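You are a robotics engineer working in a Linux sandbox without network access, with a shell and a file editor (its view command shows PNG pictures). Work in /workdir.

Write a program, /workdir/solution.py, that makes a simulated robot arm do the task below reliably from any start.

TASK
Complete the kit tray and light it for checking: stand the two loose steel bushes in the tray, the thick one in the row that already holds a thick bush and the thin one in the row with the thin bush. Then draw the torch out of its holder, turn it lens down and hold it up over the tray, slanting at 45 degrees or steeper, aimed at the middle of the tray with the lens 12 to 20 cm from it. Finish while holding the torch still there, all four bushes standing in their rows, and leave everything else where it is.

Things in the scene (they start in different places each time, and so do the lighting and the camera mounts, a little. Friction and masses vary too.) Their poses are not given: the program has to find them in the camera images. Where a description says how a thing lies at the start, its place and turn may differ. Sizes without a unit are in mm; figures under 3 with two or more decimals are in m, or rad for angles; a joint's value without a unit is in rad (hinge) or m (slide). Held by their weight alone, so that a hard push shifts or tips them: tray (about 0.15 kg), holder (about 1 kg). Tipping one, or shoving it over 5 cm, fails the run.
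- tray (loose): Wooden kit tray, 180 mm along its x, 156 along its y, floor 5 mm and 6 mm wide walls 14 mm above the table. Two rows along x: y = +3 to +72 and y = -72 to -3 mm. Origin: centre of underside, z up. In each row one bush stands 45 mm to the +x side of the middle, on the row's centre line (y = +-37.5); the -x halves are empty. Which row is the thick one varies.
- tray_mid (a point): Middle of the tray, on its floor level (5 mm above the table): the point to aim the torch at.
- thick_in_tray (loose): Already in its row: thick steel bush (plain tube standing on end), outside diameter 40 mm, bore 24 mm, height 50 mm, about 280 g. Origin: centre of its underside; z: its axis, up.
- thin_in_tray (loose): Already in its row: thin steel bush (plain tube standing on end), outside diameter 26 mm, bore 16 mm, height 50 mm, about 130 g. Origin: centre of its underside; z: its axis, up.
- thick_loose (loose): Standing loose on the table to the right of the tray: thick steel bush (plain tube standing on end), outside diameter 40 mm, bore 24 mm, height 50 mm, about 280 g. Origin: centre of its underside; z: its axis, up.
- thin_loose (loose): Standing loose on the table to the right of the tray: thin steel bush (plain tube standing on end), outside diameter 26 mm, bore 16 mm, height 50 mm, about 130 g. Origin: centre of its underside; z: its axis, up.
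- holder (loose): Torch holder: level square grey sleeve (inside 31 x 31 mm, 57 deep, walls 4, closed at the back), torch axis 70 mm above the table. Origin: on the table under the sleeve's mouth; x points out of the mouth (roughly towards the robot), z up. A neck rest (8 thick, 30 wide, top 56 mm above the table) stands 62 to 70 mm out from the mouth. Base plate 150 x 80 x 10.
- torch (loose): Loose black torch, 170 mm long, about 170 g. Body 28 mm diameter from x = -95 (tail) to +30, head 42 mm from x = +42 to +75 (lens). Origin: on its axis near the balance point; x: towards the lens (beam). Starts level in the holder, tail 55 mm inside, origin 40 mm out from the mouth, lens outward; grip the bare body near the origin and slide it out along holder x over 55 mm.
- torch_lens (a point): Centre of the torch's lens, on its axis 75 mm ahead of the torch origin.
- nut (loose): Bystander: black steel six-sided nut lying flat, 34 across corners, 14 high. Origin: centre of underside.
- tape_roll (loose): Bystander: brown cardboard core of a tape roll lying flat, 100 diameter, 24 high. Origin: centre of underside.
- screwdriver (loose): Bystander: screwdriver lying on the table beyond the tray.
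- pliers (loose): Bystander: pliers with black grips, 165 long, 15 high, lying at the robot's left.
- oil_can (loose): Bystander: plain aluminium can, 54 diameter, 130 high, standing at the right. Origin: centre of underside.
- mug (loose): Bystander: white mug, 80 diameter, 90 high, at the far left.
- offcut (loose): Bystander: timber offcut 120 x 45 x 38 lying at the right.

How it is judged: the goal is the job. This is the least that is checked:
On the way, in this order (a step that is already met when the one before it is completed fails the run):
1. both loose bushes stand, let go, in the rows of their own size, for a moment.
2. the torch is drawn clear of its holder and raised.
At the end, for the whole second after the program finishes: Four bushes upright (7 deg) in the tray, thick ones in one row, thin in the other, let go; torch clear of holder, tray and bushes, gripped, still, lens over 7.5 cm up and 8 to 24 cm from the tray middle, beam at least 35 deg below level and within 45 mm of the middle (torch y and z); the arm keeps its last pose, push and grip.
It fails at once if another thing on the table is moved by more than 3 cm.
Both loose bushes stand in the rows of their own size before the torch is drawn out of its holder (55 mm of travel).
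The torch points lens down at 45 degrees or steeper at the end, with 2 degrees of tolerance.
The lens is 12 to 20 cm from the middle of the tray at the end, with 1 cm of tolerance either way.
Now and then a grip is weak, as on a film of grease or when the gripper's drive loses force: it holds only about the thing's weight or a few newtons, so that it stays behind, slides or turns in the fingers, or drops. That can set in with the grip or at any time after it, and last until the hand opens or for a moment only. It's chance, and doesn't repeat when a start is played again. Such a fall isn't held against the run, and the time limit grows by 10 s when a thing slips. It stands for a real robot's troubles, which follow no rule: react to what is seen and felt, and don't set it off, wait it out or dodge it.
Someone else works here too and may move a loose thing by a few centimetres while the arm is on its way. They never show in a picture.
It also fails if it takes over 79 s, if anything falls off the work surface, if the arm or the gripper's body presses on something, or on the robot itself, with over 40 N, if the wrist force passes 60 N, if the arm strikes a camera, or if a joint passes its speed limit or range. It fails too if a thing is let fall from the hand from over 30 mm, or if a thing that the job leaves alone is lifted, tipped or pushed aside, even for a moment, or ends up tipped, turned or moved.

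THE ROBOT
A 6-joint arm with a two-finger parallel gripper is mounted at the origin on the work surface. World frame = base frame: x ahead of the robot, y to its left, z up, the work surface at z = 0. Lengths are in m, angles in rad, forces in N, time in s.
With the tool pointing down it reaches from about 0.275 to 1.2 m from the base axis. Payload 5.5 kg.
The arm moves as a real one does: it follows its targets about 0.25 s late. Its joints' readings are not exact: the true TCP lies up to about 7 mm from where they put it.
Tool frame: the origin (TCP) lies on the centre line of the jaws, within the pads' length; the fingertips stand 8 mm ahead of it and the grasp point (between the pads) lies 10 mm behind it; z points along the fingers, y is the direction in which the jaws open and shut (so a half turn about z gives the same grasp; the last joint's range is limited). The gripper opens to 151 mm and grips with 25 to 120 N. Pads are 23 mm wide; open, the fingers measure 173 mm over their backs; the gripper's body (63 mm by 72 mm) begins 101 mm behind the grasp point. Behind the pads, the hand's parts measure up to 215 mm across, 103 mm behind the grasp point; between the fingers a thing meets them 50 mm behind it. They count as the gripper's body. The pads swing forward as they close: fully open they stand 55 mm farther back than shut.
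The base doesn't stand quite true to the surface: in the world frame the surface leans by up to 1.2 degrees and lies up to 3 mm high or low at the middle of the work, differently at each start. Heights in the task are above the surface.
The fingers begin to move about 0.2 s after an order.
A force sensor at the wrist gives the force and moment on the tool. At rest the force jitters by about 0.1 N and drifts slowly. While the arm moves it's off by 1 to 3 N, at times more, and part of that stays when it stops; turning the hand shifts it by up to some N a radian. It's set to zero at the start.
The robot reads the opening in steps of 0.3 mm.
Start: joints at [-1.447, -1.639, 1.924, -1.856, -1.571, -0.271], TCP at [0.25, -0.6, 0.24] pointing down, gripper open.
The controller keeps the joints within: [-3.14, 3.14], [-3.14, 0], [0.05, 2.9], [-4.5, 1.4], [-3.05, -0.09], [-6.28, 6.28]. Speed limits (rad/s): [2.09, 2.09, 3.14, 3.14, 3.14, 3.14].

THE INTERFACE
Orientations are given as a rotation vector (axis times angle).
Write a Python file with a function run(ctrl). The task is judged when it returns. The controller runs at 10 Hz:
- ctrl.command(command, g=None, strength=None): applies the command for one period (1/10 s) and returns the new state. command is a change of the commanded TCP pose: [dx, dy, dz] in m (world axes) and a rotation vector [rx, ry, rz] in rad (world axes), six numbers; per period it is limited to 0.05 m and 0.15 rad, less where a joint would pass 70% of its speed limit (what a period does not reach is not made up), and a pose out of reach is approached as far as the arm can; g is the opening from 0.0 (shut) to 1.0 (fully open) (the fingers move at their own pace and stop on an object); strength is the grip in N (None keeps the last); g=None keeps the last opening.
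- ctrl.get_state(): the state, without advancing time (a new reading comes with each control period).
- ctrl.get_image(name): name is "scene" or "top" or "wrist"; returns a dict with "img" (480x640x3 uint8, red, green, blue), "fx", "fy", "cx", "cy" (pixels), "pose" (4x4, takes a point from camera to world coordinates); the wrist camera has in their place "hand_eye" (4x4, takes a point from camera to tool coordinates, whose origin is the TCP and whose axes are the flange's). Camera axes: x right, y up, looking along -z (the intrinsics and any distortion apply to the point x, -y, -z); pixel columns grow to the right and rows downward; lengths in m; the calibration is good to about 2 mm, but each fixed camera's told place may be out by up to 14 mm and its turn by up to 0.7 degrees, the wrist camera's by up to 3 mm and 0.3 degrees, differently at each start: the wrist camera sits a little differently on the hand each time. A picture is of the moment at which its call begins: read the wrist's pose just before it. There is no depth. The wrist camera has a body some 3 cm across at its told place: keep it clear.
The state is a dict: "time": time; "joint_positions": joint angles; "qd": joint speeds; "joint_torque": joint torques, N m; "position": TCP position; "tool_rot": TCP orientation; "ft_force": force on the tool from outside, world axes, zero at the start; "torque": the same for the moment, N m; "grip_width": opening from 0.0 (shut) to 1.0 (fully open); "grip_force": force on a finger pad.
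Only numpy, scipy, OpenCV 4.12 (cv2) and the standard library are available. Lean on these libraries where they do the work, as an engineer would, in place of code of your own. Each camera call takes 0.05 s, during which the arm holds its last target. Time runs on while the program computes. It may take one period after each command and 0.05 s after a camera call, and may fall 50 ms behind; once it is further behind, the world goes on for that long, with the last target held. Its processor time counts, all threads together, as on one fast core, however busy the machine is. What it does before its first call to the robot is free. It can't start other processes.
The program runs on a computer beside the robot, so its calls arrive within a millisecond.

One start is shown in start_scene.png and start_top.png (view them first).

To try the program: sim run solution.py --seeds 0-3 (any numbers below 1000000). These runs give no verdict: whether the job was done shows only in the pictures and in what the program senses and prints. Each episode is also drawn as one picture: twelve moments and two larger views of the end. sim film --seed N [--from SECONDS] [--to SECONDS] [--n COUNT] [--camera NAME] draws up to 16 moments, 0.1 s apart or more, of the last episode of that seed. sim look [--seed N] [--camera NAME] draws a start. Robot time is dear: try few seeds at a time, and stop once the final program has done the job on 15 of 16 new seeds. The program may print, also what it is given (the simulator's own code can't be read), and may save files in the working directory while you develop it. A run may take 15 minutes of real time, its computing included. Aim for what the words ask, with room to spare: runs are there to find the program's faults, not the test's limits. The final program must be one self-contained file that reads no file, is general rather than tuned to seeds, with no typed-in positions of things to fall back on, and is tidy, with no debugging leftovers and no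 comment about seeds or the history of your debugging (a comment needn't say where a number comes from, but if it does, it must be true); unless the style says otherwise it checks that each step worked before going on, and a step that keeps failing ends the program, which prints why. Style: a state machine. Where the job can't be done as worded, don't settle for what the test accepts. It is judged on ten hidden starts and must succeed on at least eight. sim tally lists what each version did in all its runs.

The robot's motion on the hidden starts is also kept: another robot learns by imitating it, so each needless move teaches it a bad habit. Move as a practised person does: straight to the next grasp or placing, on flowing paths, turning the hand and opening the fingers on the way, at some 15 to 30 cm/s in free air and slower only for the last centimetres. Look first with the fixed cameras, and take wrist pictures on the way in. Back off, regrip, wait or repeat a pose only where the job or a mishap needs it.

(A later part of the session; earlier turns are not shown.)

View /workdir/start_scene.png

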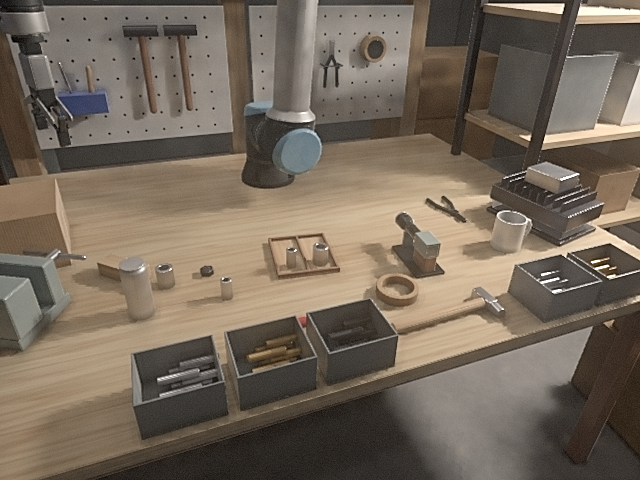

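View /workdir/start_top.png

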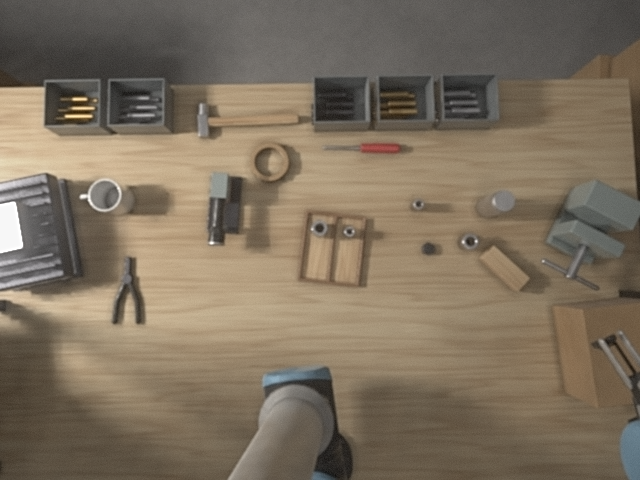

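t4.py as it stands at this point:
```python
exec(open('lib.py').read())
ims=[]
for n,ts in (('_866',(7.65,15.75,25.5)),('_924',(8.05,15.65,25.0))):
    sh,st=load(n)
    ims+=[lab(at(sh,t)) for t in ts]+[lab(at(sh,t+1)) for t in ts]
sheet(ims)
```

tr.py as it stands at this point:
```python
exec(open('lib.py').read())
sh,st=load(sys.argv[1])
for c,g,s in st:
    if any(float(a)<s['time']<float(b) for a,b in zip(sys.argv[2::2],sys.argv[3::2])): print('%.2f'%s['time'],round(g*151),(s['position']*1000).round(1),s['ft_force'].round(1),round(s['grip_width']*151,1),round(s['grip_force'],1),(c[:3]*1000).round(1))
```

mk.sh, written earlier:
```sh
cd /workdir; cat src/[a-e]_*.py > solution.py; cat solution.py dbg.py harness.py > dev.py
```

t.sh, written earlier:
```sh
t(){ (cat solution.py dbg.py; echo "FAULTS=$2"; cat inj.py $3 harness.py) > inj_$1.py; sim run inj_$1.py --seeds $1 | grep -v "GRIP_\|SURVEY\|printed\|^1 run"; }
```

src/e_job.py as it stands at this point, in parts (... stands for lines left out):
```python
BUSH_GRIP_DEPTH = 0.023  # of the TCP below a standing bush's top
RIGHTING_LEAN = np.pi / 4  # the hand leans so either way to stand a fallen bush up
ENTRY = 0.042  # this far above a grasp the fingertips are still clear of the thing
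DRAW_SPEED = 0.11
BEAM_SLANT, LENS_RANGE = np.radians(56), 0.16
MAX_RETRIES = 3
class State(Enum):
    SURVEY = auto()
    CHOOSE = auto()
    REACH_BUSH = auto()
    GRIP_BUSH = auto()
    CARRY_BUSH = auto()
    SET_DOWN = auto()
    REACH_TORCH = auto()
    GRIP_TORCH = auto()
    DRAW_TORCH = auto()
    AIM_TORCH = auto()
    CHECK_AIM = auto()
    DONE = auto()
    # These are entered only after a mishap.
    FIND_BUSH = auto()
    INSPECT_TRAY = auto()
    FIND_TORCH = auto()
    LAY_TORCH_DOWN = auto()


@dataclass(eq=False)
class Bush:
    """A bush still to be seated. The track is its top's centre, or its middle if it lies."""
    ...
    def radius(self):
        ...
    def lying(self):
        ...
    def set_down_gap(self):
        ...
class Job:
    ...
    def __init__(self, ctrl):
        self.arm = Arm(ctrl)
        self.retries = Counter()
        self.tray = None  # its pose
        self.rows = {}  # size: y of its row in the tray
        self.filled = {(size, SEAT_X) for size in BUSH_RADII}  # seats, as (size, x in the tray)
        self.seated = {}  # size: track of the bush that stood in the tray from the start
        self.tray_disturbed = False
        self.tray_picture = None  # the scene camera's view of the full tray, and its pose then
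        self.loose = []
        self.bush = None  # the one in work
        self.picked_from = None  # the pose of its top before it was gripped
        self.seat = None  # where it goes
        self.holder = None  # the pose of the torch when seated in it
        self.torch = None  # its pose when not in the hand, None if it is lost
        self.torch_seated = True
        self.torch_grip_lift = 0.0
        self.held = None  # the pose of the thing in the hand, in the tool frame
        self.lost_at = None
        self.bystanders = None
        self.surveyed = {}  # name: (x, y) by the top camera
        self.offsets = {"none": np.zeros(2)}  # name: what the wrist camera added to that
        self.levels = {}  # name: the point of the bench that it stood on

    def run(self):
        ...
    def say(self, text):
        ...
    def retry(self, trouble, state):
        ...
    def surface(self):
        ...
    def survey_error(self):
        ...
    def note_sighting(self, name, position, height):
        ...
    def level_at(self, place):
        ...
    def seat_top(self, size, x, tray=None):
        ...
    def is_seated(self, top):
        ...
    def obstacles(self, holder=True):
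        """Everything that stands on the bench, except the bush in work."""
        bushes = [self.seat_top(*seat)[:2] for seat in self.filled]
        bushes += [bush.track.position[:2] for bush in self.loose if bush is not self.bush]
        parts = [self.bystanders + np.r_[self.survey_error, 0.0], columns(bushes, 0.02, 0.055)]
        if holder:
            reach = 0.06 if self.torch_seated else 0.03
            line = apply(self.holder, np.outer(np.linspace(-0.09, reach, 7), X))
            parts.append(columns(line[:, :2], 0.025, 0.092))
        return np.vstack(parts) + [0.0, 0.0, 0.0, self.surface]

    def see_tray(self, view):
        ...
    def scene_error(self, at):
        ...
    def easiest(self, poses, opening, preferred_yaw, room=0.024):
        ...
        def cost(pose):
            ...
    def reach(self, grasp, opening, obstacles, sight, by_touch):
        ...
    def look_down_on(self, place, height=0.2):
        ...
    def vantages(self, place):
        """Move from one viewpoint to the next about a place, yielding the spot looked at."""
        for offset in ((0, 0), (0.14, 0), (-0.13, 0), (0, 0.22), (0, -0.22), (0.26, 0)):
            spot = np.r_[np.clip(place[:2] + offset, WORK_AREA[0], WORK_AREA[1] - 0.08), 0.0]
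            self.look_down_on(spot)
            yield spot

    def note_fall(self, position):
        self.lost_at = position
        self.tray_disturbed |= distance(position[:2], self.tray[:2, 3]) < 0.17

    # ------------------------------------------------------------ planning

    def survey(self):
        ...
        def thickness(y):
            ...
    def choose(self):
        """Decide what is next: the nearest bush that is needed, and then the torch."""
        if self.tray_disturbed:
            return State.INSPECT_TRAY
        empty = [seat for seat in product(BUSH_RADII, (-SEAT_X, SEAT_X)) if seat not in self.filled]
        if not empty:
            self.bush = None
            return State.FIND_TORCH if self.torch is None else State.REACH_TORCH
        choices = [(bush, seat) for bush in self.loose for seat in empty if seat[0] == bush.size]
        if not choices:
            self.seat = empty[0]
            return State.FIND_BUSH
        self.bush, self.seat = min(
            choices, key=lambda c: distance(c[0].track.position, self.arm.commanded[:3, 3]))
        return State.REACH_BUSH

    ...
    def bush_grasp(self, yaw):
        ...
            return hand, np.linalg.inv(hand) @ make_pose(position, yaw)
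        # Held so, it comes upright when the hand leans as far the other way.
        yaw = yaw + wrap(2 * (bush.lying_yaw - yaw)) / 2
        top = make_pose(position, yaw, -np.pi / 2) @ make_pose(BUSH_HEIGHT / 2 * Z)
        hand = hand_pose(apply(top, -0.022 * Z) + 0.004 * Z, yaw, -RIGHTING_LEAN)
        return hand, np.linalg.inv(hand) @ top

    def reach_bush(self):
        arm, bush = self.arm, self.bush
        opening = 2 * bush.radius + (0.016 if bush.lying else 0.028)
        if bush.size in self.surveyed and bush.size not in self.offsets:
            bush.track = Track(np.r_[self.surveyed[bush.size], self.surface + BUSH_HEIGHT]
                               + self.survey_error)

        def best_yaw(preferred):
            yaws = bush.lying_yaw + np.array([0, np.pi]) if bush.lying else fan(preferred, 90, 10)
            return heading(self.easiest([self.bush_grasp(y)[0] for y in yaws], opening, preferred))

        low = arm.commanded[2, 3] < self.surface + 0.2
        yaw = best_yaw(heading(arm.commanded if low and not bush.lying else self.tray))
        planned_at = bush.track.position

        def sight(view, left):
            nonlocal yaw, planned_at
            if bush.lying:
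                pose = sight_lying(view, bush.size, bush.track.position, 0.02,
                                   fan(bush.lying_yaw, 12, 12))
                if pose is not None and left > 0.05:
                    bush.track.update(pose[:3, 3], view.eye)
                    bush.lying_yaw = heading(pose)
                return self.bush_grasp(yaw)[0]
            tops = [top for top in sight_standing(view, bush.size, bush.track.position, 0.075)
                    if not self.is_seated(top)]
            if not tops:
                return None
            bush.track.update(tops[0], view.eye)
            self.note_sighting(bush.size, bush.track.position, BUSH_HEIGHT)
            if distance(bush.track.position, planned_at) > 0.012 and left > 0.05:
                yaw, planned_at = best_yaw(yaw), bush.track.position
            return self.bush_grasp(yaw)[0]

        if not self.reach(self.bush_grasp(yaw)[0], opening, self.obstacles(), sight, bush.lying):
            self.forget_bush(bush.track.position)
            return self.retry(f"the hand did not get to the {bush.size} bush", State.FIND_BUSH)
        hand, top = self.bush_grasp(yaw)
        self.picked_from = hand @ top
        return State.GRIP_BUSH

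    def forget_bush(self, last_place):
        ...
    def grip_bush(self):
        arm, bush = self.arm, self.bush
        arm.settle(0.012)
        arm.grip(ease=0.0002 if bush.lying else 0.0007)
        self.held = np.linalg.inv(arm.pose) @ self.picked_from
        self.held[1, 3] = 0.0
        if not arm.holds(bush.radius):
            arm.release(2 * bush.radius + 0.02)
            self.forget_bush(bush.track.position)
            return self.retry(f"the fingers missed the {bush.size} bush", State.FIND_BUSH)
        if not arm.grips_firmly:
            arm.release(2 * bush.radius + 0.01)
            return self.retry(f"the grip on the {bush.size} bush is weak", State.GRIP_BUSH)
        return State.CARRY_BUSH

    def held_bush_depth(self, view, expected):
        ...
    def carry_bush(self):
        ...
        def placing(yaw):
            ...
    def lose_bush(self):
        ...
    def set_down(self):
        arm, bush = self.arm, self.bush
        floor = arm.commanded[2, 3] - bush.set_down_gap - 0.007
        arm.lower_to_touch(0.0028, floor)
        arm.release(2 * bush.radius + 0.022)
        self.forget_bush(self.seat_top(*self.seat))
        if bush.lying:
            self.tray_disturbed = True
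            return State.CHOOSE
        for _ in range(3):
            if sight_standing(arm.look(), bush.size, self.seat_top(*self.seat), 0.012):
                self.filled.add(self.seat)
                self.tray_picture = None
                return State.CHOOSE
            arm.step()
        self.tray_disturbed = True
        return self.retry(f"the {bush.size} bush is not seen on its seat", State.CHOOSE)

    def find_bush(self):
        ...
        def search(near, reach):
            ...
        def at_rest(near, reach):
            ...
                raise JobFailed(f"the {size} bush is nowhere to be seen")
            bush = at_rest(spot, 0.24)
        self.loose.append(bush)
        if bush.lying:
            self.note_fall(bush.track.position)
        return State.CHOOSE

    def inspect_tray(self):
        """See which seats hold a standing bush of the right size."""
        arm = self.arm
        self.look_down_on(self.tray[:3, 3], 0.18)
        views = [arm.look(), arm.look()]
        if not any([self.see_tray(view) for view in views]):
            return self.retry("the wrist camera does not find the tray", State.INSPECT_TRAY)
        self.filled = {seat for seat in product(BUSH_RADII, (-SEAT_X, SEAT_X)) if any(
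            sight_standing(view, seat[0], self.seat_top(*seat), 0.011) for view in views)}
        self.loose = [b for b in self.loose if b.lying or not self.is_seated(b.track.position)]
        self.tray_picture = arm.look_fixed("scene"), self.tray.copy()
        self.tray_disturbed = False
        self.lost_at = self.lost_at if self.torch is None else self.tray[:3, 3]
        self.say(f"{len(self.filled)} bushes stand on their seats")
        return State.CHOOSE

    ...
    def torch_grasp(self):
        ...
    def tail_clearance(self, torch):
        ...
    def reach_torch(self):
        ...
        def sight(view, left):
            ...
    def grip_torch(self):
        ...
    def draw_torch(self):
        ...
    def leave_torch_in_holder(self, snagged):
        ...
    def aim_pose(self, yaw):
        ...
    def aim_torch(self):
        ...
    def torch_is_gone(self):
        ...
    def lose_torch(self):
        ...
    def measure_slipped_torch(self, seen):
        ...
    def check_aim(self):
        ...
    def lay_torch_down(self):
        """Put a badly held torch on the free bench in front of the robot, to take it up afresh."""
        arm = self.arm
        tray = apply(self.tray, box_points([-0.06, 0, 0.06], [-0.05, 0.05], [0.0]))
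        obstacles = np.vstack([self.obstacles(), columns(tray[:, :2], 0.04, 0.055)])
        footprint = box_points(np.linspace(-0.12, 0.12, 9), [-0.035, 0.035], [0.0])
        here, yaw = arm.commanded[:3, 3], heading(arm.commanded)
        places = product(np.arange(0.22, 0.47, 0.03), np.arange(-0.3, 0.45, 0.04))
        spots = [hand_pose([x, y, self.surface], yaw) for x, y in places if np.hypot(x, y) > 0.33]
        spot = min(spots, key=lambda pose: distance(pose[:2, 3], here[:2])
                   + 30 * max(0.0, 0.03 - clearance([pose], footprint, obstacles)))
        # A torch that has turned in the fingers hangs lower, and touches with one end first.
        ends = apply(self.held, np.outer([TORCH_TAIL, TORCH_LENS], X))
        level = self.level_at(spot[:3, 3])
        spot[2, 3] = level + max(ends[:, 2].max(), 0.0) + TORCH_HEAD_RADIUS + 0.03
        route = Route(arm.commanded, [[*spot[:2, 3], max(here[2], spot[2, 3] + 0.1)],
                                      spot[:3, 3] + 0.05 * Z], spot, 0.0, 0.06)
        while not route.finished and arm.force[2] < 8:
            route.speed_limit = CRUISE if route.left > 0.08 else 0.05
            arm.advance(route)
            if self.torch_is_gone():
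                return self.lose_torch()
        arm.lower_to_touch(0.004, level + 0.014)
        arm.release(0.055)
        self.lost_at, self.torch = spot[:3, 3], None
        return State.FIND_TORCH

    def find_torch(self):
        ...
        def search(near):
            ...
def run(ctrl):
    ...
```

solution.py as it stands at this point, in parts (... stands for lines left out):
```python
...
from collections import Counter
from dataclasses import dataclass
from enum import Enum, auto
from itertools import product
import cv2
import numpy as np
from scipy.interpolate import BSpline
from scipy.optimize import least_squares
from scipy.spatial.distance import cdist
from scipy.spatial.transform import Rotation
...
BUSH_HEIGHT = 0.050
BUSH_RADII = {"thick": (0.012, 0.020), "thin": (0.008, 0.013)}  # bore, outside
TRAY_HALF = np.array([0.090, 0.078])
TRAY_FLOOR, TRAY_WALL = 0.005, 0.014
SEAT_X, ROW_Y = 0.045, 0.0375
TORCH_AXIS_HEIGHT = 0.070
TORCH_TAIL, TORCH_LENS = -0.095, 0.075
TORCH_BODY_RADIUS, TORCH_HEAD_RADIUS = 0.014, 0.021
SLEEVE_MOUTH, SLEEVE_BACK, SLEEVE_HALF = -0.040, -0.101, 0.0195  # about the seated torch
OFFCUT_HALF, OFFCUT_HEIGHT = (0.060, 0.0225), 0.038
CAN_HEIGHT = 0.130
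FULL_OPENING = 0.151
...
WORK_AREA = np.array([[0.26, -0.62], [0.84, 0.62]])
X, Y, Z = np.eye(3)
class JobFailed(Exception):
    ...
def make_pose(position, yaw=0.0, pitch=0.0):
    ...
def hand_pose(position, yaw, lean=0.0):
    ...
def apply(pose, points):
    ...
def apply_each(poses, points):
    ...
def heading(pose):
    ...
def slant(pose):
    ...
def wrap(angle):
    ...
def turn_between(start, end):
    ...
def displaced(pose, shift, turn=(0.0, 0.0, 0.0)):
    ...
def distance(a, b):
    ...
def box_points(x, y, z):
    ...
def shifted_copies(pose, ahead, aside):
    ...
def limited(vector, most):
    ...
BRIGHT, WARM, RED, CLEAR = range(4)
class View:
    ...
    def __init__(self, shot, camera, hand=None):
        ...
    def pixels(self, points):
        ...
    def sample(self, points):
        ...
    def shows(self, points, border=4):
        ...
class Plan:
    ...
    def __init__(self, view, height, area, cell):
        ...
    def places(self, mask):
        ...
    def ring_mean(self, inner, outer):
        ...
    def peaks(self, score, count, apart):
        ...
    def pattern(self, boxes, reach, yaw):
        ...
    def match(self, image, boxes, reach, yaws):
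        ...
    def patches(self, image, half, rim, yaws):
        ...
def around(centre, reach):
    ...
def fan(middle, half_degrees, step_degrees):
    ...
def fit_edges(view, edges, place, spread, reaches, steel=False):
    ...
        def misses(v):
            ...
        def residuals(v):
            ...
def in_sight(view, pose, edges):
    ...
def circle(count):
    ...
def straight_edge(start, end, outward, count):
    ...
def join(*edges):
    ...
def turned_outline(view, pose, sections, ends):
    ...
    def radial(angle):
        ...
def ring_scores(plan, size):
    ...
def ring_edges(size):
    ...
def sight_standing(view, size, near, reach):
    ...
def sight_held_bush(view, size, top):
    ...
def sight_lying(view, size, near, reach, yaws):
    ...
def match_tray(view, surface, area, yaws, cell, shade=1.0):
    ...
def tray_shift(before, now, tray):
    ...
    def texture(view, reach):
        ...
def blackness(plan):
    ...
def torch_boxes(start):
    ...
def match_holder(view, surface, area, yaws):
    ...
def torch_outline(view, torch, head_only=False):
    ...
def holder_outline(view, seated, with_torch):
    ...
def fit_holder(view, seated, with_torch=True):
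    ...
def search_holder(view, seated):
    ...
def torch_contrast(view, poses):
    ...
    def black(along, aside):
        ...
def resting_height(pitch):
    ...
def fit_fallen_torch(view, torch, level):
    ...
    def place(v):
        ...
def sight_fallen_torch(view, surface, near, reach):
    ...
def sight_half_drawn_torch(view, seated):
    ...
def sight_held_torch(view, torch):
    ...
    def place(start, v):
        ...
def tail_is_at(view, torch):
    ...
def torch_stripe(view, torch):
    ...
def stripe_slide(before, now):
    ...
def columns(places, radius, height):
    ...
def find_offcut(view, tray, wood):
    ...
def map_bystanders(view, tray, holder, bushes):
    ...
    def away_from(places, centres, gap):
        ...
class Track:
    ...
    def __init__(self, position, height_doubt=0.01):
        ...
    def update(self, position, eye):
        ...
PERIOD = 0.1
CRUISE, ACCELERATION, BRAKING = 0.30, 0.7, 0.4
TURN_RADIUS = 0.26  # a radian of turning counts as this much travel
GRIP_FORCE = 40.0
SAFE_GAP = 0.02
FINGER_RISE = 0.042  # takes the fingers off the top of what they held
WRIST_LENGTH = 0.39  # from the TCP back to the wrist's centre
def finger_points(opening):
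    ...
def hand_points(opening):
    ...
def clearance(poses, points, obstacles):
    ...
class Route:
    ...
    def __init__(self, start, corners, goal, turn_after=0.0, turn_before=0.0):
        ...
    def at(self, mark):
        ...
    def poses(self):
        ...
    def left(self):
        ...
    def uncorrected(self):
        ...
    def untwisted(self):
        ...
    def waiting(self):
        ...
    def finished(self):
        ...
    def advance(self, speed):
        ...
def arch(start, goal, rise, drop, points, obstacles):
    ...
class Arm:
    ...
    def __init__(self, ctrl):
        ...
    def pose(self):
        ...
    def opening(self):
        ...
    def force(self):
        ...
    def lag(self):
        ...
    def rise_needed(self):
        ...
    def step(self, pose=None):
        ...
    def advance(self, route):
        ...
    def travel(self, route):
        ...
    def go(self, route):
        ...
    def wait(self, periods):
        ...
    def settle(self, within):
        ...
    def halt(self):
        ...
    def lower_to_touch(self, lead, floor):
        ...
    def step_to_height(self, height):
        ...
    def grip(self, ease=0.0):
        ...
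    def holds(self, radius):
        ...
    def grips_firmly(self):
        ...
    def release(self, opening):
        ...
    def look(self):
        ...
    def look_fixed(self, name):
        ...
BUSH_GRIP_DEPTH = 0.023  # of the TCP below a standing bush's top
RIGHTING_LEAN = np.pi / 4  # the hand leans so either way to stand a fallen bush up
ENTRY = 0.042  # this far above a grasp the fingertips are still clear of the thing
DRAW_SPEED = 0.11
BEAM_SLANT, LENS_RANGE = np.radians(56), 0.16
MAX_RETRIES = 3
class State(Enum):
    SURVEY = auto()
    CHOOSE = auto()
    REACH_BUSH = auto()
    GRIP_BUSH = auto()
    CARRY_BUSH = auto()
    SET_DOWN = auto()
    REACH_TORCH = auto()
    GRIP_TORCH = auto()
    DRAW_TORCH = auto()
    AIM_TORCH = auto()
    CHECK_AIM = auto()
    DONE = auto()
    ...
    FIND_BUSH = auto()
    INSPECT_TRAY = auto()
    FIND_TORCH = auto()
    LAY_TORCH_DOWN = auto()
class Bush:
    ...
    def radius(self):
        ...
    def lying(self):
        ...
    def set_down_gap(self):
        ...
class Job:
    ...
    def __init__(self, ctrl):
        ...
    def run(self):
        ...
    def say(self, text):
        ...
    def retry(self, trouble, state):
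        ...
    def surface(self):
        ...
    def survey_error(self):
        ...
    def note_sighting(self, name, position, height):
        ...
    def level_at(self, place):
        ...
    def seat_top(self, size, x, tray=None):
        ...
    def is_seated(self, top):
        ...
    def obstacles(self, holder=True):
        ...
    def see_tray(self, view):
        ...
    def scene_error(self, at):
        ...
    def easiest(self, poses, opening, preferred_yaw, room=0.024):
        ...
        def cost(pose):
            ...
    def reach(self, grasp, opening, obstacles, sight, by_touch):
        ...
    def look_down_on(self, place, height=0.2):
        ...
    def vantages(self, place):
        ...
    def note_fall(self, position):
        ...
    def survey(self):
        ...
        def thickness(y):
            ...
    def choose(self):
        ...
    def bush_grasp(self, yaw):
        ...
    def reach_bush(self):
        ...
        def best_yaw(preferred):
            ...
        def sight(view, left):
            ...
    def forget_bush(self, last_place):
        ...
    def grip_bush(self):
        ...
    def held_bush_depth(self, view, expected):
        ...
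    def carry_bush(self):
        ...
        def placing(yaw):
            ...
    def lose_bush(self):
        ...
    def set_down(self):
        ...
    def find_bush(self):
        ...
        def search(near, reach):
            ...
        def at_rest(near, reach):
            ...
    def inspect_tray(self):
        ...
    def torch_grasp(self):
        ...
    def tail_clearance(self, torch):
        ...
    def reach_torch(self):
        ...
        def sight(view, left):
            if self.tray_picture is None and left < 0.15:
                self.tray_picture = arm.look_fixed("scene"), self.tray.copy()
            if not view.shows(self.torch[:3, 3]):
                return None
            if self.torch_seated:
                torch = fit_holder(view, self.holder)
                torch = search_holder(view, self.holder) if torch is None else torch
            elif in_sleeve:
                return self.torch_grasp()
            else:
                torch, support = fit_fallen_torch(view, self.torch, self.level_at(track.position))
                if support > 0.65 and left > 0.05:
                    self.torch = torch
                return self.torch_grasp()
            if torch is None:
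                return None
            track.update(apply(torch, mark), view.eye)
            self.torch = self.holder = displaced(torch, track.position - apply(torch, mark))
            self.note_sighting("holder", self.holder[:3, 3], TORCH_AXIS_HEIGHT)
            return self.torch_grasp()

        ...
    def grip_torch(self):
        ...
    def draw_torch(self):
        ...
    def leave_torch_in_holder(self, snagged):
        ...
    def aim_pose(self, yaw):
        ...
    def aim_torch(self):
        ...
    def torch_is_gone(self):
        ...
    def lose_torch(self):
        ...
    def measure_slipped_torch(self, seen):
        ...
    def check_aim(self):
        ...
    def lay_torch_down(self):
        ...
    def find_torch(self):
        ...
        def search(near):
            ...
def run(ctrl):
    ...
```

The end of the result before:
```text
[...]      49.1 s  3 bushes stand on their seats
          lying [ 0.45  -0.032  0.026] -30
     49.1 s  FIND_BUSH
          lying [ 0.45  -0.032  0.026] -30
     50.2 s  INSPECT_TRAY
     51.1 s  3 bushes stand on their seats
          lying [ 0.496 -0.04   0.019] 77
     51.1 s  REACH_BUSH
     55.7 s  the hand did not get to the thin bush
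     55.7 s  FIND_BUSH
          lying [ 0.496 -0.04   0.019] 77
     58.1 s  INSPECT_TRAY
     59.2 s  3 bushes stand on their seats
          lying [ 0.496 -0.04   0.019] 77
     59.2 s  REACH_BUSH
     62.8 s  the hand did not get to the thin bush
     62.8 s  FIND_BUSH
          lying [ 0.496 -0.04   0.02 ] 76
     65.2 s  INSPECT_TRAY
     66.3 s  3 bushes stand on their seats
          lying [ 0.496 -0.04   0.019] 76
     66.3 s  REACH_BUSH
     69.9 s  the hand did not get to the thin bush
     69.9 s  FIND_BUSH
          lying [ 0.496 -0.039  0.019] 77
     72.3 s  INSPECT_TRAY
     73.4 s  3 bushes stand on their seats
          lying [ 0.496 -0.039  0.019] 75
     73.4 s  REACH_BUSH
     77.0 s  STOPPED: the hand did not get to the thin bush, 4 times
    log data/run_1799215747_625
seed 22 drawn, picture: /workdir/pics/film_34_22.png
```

```bash
cd /workdir; sed -i 's/self.tray_picture = arm.look_fixed("scene"), self.tray.copy()\n            if not view/X/' src/e_job.py; python3 - <<'E'
s=open('src/e_job.py').read()
s=s.replace('''left < 0.15:
                self.tray_picture = arm.''','''left < 0.15:
                self.tray_picture = self.arm.''')
open('src/e_job.py','w').write(s)
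E
sh mk.sh; wc -l src/* solution.py; python3 -m pyflakes solution.py; cat > t4.py <<'E'
exec(open('lib.py').read())
sh,st=load(sys.argv[1])
sheet([lab(at(sh,float(t))) for t in sys.argv[2:]])
E
python3 t4.py 747_625 14 17 22.9 23.5 25.6 31.8 49.1 53.5 59.2; python3 tr.py 747_625 22.8 24 54 56
```

View /workdir/z.png

```text
   113 src/a_head.py
   214 src/b_view.py
   350 src/c_things.py
   280 src/d_arm.py
   791 src/e_job.py
  1748 solution.py
  3496 total
22.92 0 [489.8 -47.4  97.5] [-0.1 -0.3 -1.7] 38.0 41.0 [-6.5  3.4 -2.6]
23.02 0 [485.  -44.9  95.9] [ 0.8 -0.4 -1.8] 38.0 41.0 [-9.6  5.  -8.9]
23.17 0 [476.  -40.3  89.9] [-0.1  0.7 -2.6] 38.0 41.0 [ -1.4   0.7 -15.6]
23.27 0 [472.1 -38.2  82.5] [-0.4  0.4 -1.5] 38.0 41.0 [  0.   -0.  -11.9]
23.42 0 [468.8 -36.6  68.7] [-0.2  0.3 -2.4] 38.0 41.0 [ 0.   0.  -7.9]
23.52 0 [467.8 -36.2  61. ] [-5.3 -0.3 25.4] 38.0 42.3 [-0.   0.  -3.8]
23.67 62 [466.1 -36.   54.3] [-11.8   3.5  37.9] 38.0 45.6 [ 0.   0.  14.6]
23.77 62 [466.3 -35.8  55. ] [-4.3  2.3 15.1] 38.0 43.4 [0. 0. 0.]
23.87 62 [467.1 -35.8  57.1] [ 0.1  0.6 -0.6] 52.2 0.5 [0. 0. 0.]
23.97 62 [467.  -35.8  59.3] [ 0.  -0.4 -0.1] 62.0 0.0 [-0.1 -0.1 10.8]
54.03 42 [497.1 -37.1  99.9] [-0.7 -0.9  0.1] 41.9 0.0 [-0.   0.  -7.5]
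54.13 42 [497.2 -37.1  92.3] [-0.4 -1.1 -0.8] 41.9 0.0 [-0.   0.  -3.3]
54.28 42 [497.1 -37.   83.9] [ 0.3 -0.3  0.3] 41.9 0.0 [0. 0. 0.]
54.38 42 [497.1 -37.   81.1] [ 0.4 -0.5 -0.2] 41.9 0.0 [0. 0. 0.]
54.48 42 [497.1 -37.   79.6] [-0.  -0.7  0.3] 41.9 0.0 [ 0.   0.  -0.8]
54.58 42 [497.2 -37.   78.7] [-0.1 -0.1  0. ] 41.9 0.0 [ 0.   0.  -1.4]
54.68 42 [497.2 -37.   77.7] [-0.1 -0.   0.3] 41.9 0.0 [ 0.   0.  -0.9]
54.78 42 [497.2 -37.   76.6] [ 0.1 -0.   0.2] 41.9 0.0 [ 0.  0. -1.]
54.88 42 [497.1 -37.   75.6] [-0.2 -0.5  0.2] 41.9 0.0 [ 0.   0.  -1.1]
54.98 42 [497.2 -37.   74.6] [-0.2  0.1  0.3] 41.9 0.0 [ 0.  0. -1.]
55.08 42 [497.2 -37.   73.6] [-0.1 -0.4 -0.1] 41.9 0.0 [ 0.  0. -1.]
55.18 42 [497.2 -37.   72.5] [ 0.3 -0.1  0.7] 41.9 0.0 [ 0.  0. -1.]
55.28 42 [497.2 -37.   71.5] [-0.3  0.2  0.4] 41.9 0.0 [ 0.  0. -1.]
55.38 42 [497.2 -37.   70.5] [-0.   0.1  0.7] 41.9 0.0 [ 0.  0. -1.]
55.48 42 [497.2 -37.   69.5] [-0.7  0.7  2.9] 41.9 1.3 [ 0.  0. -1.]
55.58 42 [497.6 -37.2  69. ] [-1.9  4.2 16.6] 41.9 8.0 [ 0.  0. -1.]
55.68 42 [498.2 -37.3  68.8] [-2.5  5.7 24.8] 41.9 12.0 [0. 0. 4.]
55.83 42 [497.7 -37.1  69.4] [-1.2  1.5  5.1] 41.9 2.6 [-0.  0.  7.]
55.93 42 [497.1 -37.   71.9] [-0.2  0.2 -0.7] 41.9 0.0 [-0.2  0.3 14. ]
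```

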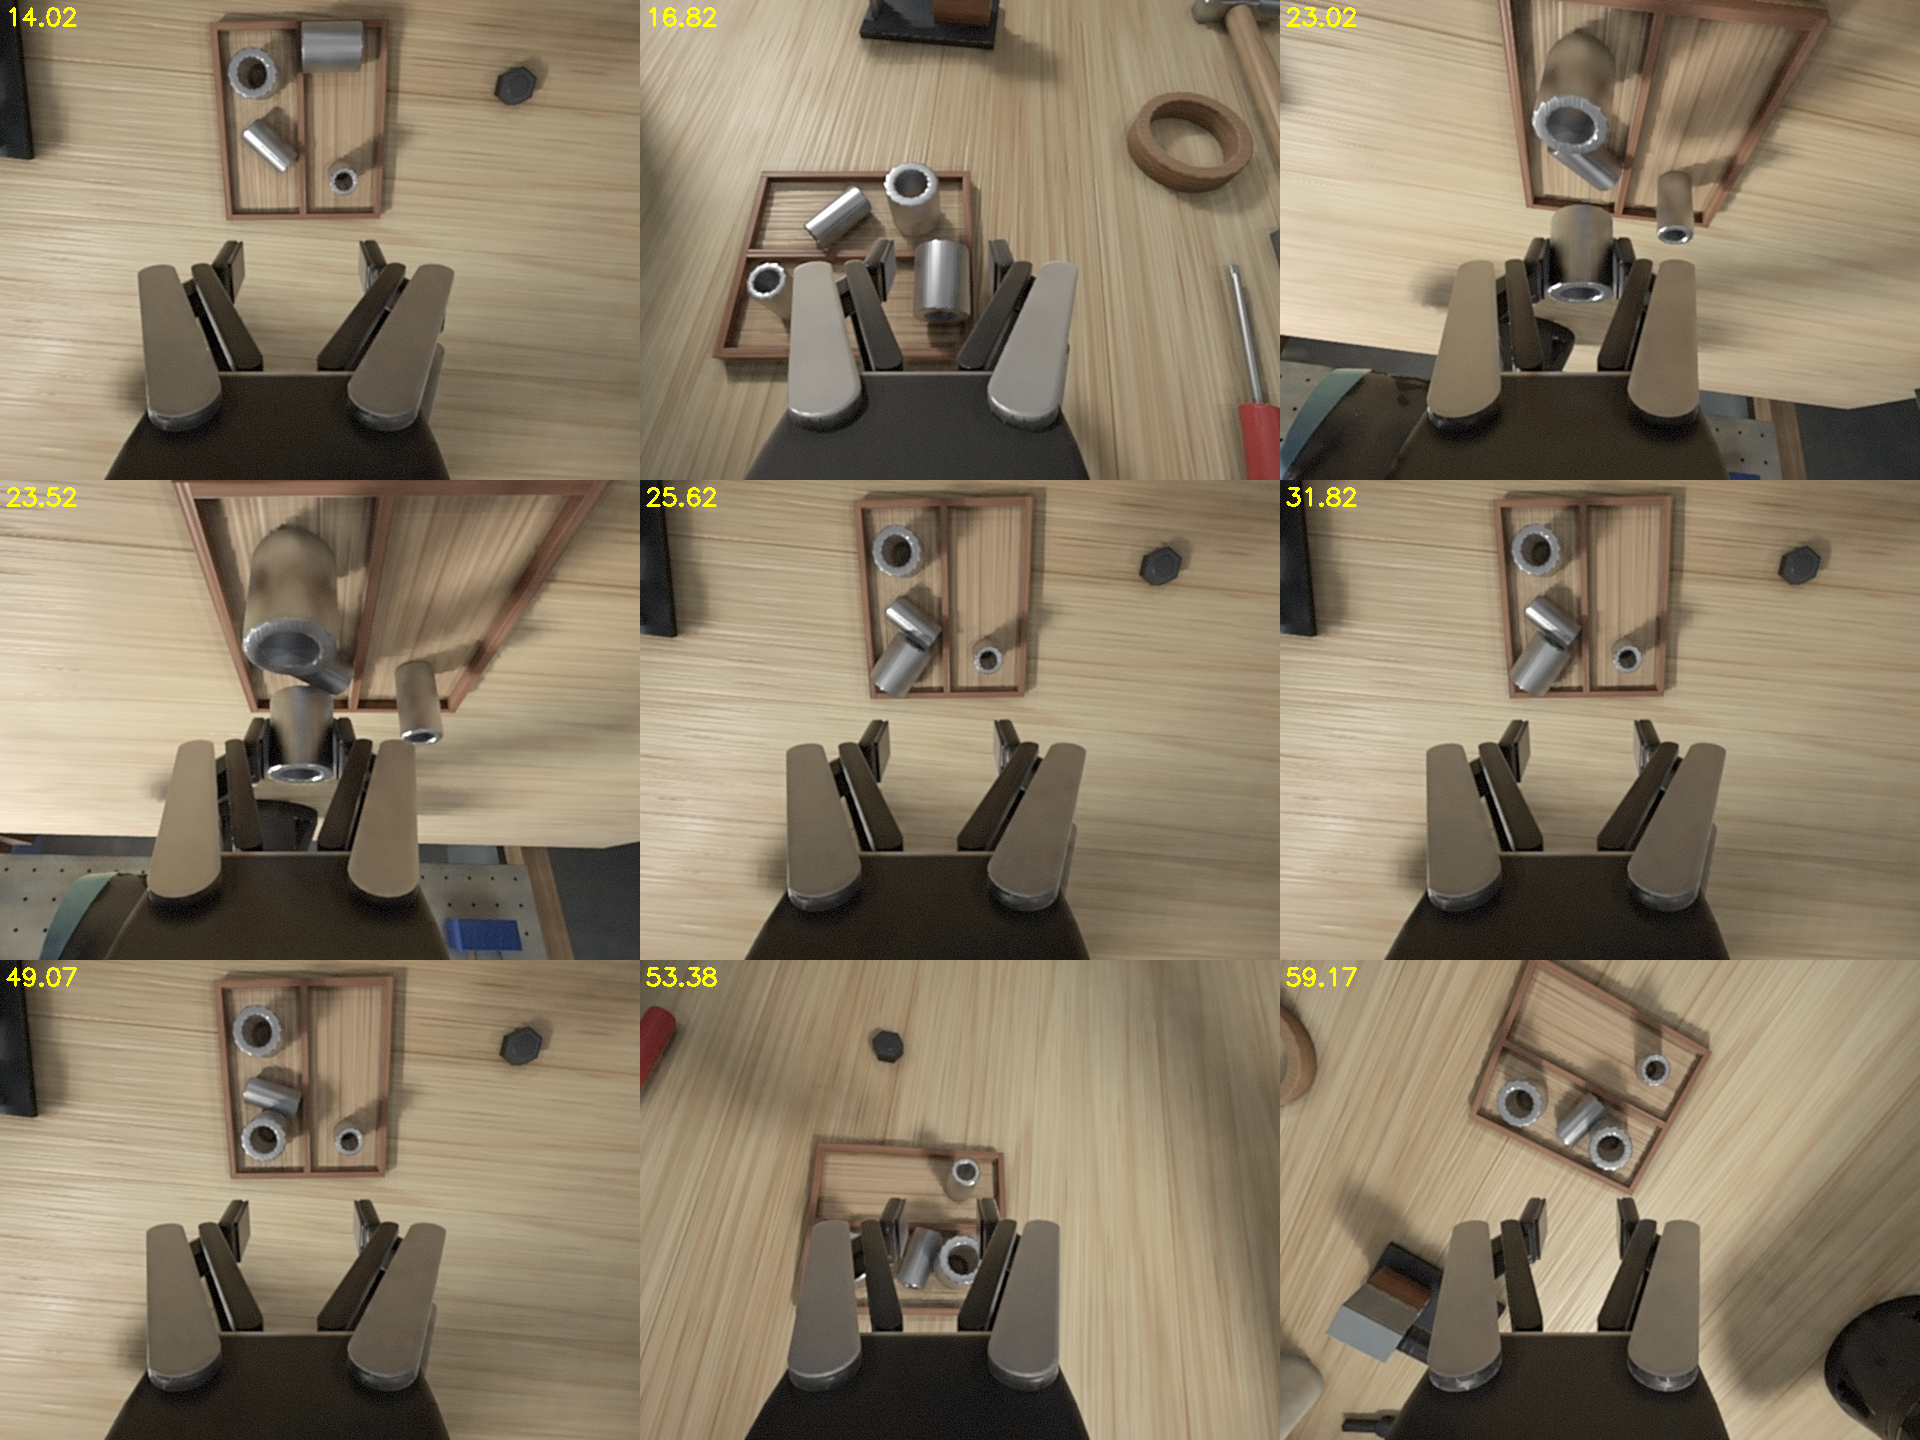

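```bash
cd /workdir; python3 - <<'E'
s=open('src/e_job.py').read()
a=s.index('        choices = [(bush, seat) for'); b=s.index("        return State.REACH_BUSH\n")
s=s[:a]+'''        for seat in empty:
            if not any(bush.size == seat[0] for bush in self.loose):
                self.seat = seat
                return State.FIND_BUSH

        def blocked(bush, seat):
            return any(distance(other.track.position[:2], self.seat_top(*seat)[:2])
                       < bush.radius + 0.032 for other in self.loose if other is not bush)

        self.bush, self.seat = min(
            ((bush, seat) for bush in self.loose for seat in empty if seat[0] == bush.size),
            key=lambda pair: (blocked(*pair),
                              distance(pair[0].track.position, self.arm.commanded[:3, 3])))
        if self.bush.lying and (blocked(self.bush, self.seat) or self.is_wedged(self.bush)):
            return State.LIFT_BUSH_CLEAR
'''+s[b:]
s=s.replace("    FIND_BUSH = auto()\n","    FIND_BUSH = auto()\n    LIFT_BUSH_CLEAR = auto()\n")
s=s.replace('''    def reach_bush(self):''','''    def is_wedged(self, bush):
        """Whether a lying bush leaves no room for the fingers at its sides, or has resisted once."""
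        points, obstacles = hand_points(2 * bush.radius + 0.016), self.obstacles()
        room = max(clearance([self.bush_grasp(bush.lying_yaw + flip)[0]], points, obstacles)
                   for flip in (0.0, np.pi))
        return (room < 0.002 or bush.resisted) and not self.lifted_clear[bush.size]

    def reach_bush(self):''')
s=s.replace('''    def inspect_tray(self):''','''    def lift_bush_clear(self):
        """Take a lying bush by its ends and lay it on the free bench, where it can be stood up."""
        arm, bush = self.arm, self.bush
        opening, place = BUSH_HEIGHT + 0.016, bush.track.position
        self.lifted_clear[bush.size] = True
        place = np.r_[place[:2], self.level_at(place) + 0.025]  # the tips clear the tray's walls
        grasps = [hand_pose(place, bush.lying_yaw + side * np.pi / 2) for side in (-1, 1)]
        grasp = self.easiest(grasps, opening, heading(arm.commanded))
        if self.reach(grasp, opening, self.obstacles(), lambda view, left: grasp, by_touch=True):
            arm.grip()
            if arm.holds(BUSH_HEIGHT / 2):
                spot = self.free_spot(0.0, 0.08, 0.08)
                place = spot[:3, 3] + (arm.pose[2, 3] - bush.track.position[2] + bush.radius) * Z
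                arm.go(arch(arm.commanded, hand_pose(place + 0.012 * Z, 0.0), 0.07, 0.04,
                            hand_points(opening), self.obstacles()))
                arm.lower_to_touch(0.0028, place[2] - 0.006)
            arm.release(opening)
        self.forget_bush(place)
        self.tray_disturbed = True
        return self.retry(f"the {bush.size} bush lay too close to others", State.FIND_BUSH)

    def inspect_tray(self):''')
s=s.replace("(room < 0.002 or bush.resisted) and not self.lifted_clear[bush.size]","(room < 0.002 or bush.size in self.resisted) and bush.size not in self.lifted_clear").replace("self.lifted_clear[bush.size] = True","self.lifted_clear.add(bush.size)")
s=s.replace("        self.seat = None  # where it goes\n","        self.seat = None  # where it goes\n        self.resisted = set()  # sizes of the lying bushes that the fingers could not get round\n        self.lifted_clear = set()  # sizes of those that were then moved to the free bench\n")
s=s.replace('''            self.forget_bush(bush.track.position)
            return self.retry(f"the hand did not get''','''            if bush.lying:
                self.resisted.add(bush.size)
            self.forget_bush(bush.track.position)
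            return self.retry(f"the hand did not get''')
a=s.index("        tray = apply(self.tray, box_points([-0.06"); b=s.index("        # A torch that has turned in")
s=s[:a]+'''        here, spot = arm.commanded[:3, 3], self.free_spot(heading(arm.commanded), 0.12, 0.035)
'''+s[b:]
s=s.replace("        level = self.level_at(spot[:3, 3])\n        spot[2, 3] = level +","        level = spot[2, 3]\n        spot[2, 3] = level +")
s=s.replace('''    def note_fall(self''','''    def free_spot(self, yaw, half_length, half_width):
        """A hand pose on the nearest bare patch of the bench in front of the robot."""
        tray = apply(self.tray, box_points([-0.06, 0, 0.06], [-0.05, 0.05], [0.0]))
        obstacles = np.vstack([self.obstacles(), columns(tray[:, :2], 0.04, 0.055)])
        patch = box_points(np.linspace(-1, 1, 9) * half_length, np.linspace(-1, 1, 5) * half_width, [0])
        places = product(np.arange(0.22, 0.47, 0.03), np.arange(-0.3, 0.45, 0.04))
        spots = [hand_pose([x, y, self.surface], yaw) for x, y in places if np.hypot(x, y) > 0.35]
        spot = min(spots, key=lambda pose: distance(pose[:2, 3], self.arm.commanded[:2, 3])
                   + 30 * max(0.0, 0.03 - clearance([pose], patch, obstacles)))
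        spot[2, 3] = self.level_at(spot[:3, 3])
        return spot

    def note_fall(self''')
s=s.replace('''        bushes += [bush.track.position[:2] for bush in self.loose if bush is not self.bush]
        parts = [self.bystanders + np.r_[self.survey_error, 0.0], columns(bushes, 0.02, 0.055)]
''','''        parts = [self.bystanders + np.r_[self.survey_error, 0.0]]
        parts += [columns(self.seat_top(*seat)[:2], BUSH_RADII[seat[0]][1], 0.055)
                  for seat in self.filled]
        parts += [columns(bush.track.position[:2], *((0.028, 2 * bush.radius + TRAY_FLOOR)
                                                     if bush.lying else (bush.radius, 0.055)))
                  for bush in self.loose if bush is not self.bush]
''').replace("        bushes = [self.seat_top(*seat)[:2] for seat in self.filled]\n","")
open('src/e_job.py','w').write(s)
E
sh mk.sh; . ./t.sh; t 20 '[("AIM_TORCH",None,0.0)]'; t 21 '[("AIM_TORCH",None,0.5)]';t 22 '[("CARRY_BUSH","thick",0.6),("AIM_TORCH",None,0.85)]'
```

```text
seed 20: ran (32.35 s, 0.65 s of it while the program computed)
  peaks (forces smoothed over 0.04 s; joint_speed as a share of its limit): {'wrist_N': 18.12, 'joint_speed': 0.68}; upsets: ['thick_loose was moved 26 mm at 1.9 s']
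      0.0 s  REACH_BUSH
      3.6 s  CARRY_BUSH
      6.0 s  SET_DOWN
          contact -3.1 mm from estimate, F 3.9; tray z 5.0; yaw -0
      7.4 s  REACH_BUSH
     10.4 s  CARRY_BUSH
     13.1 s  SET_DOWN
          contact -2.4 mm from estimate, F 9.1; tray z 4.8; yaw 1
     14.5 s  REACH_TORCH
          levels {'thin': 7.4, 'tray': 4.8, 'thick': 9.4, 'holder': 1.8} skew 0.7 width 25.1 [-1.6 -0.8  7. ]
     18.1 s  DRAW_TORCH
     19.1 s  AIM_TORCH
          INJECT AIM_TORCH None 0.0
     20.1 s  the torch slipped out of the fingers
     20.1 s  FIND_TORCH
          torch [0.433 0.323 0.021] -152 -3
     21.7 s  REACH_TORCH
          levels {'thin': 7.4, 'tray': 4.8, 'thick': 9.4, 'holder': 1.8} skew 0.7 width 25.4 [-2.3 -1.1  6.3]
     27.0 s  AIM_TORCH
     29.1 s  CHECK_AIM
     30.8 s  slant 60 deg, lens 15.8 cm from the tray's middle, beam 12 mm off it
     30.8 s  DONE
    log data/run_1799215865_293
seed 20 drawn, picture: /workdir/pics/film_35_20.png
seed 21: ran (36.44 s, 1.09 s of it while the program computed)
  peaks (forces smoothed over 0.04 s; joint_speed as a share of its limit): {'wrist_N': 22.88, 'joint_speed': 0.62}
      0.0 s  REACH_BUSH
      3.7 s  CARRY_BUSH
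      5.9 s  SET_DOWN
          contact -1.6 mm from estimate, F 15.1; tray z 5.7; yaw -31
      7.2 s  REACH_BUSH
     10.1 s  CARRY_BUSH
     12.3 s  SET_DOWN
          contact 0.4 mm from estimate, F 7.1; tray z 6.3; yaw -14
     13.3 s  REACH_TORCH
          levels {'thick': 4.8, 'tray': 6.3, 'thin': 6.1, 'holder': 4.0} skew 0.8 width 25.1 [-1.4  0.2  7.4]
     17.0 s  DRAW_TORCH
     18.0 s  AIM_TORCH
          INJECT AIM_TORCH None 0.5
     19.8 s  the torch slipped out of the fingers
     19.8 s  FIND_TORCH
          torch [0.553 0.098 0.023] -140 -3
     27.2 s  REACH_TORCH
          levels {'thick': 4.8, 'tray': 6.3, 'thin': 6.1, 'holder': 4.0} skew 0.8 width 25.1 [-0.4 -0.5  6.9]
     32.6 s  AIM_TORCH
     34.5 s  CHECK_AIM
     34.9 s  slant 56 deg, lens 16.0 cm from the tray's middle, beam 1 mm off it
     34.9 s  DONE
    log data/run_1799215912_235
seed 21 drawn, picture: /workdir/pics/film_36_21.png
seed 22: ran (37.06 s, 1.51 s of it while the program computed)
  peaks (forces smoothed over 0.04 s; joint_speed as a share of its limit): {'wrist_N': 22.42, 'joint_speed': 0.37}
      0.0 s  REACH_BUSH
      3.7 s  CARRY_BUSH
      5.6 s  SET_DOWN
          contact -1.8 mm from estimate, F 14.5; tray z 1.5; yaw 4
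      7.0 s  REACH_BUSH
      9.4 s  CARRY_BUSH
          INJECT CARRY_BUSH thick 0.6
     11.0 s  the thick bush slipped out of the fingers
     11.0 s  FIND_BUSH
     13.0 s  INSPECT_TRAY
     14.0 s  3 bushes stand on their seats
          lying [ 0.52  -0.115  0.026] -89
     14.0 s  LIFT_BUSH_CLEAR
     23.3 s  the thick bush lay too close to others
     23.3 s  FIND_BUSH
     35.3 s  STOPPED: the thick bush is nowhere to be seen
    log data/run_1799215973_625
seed 22 drawn, picture: /workdir/pics/film_37_22.png
```

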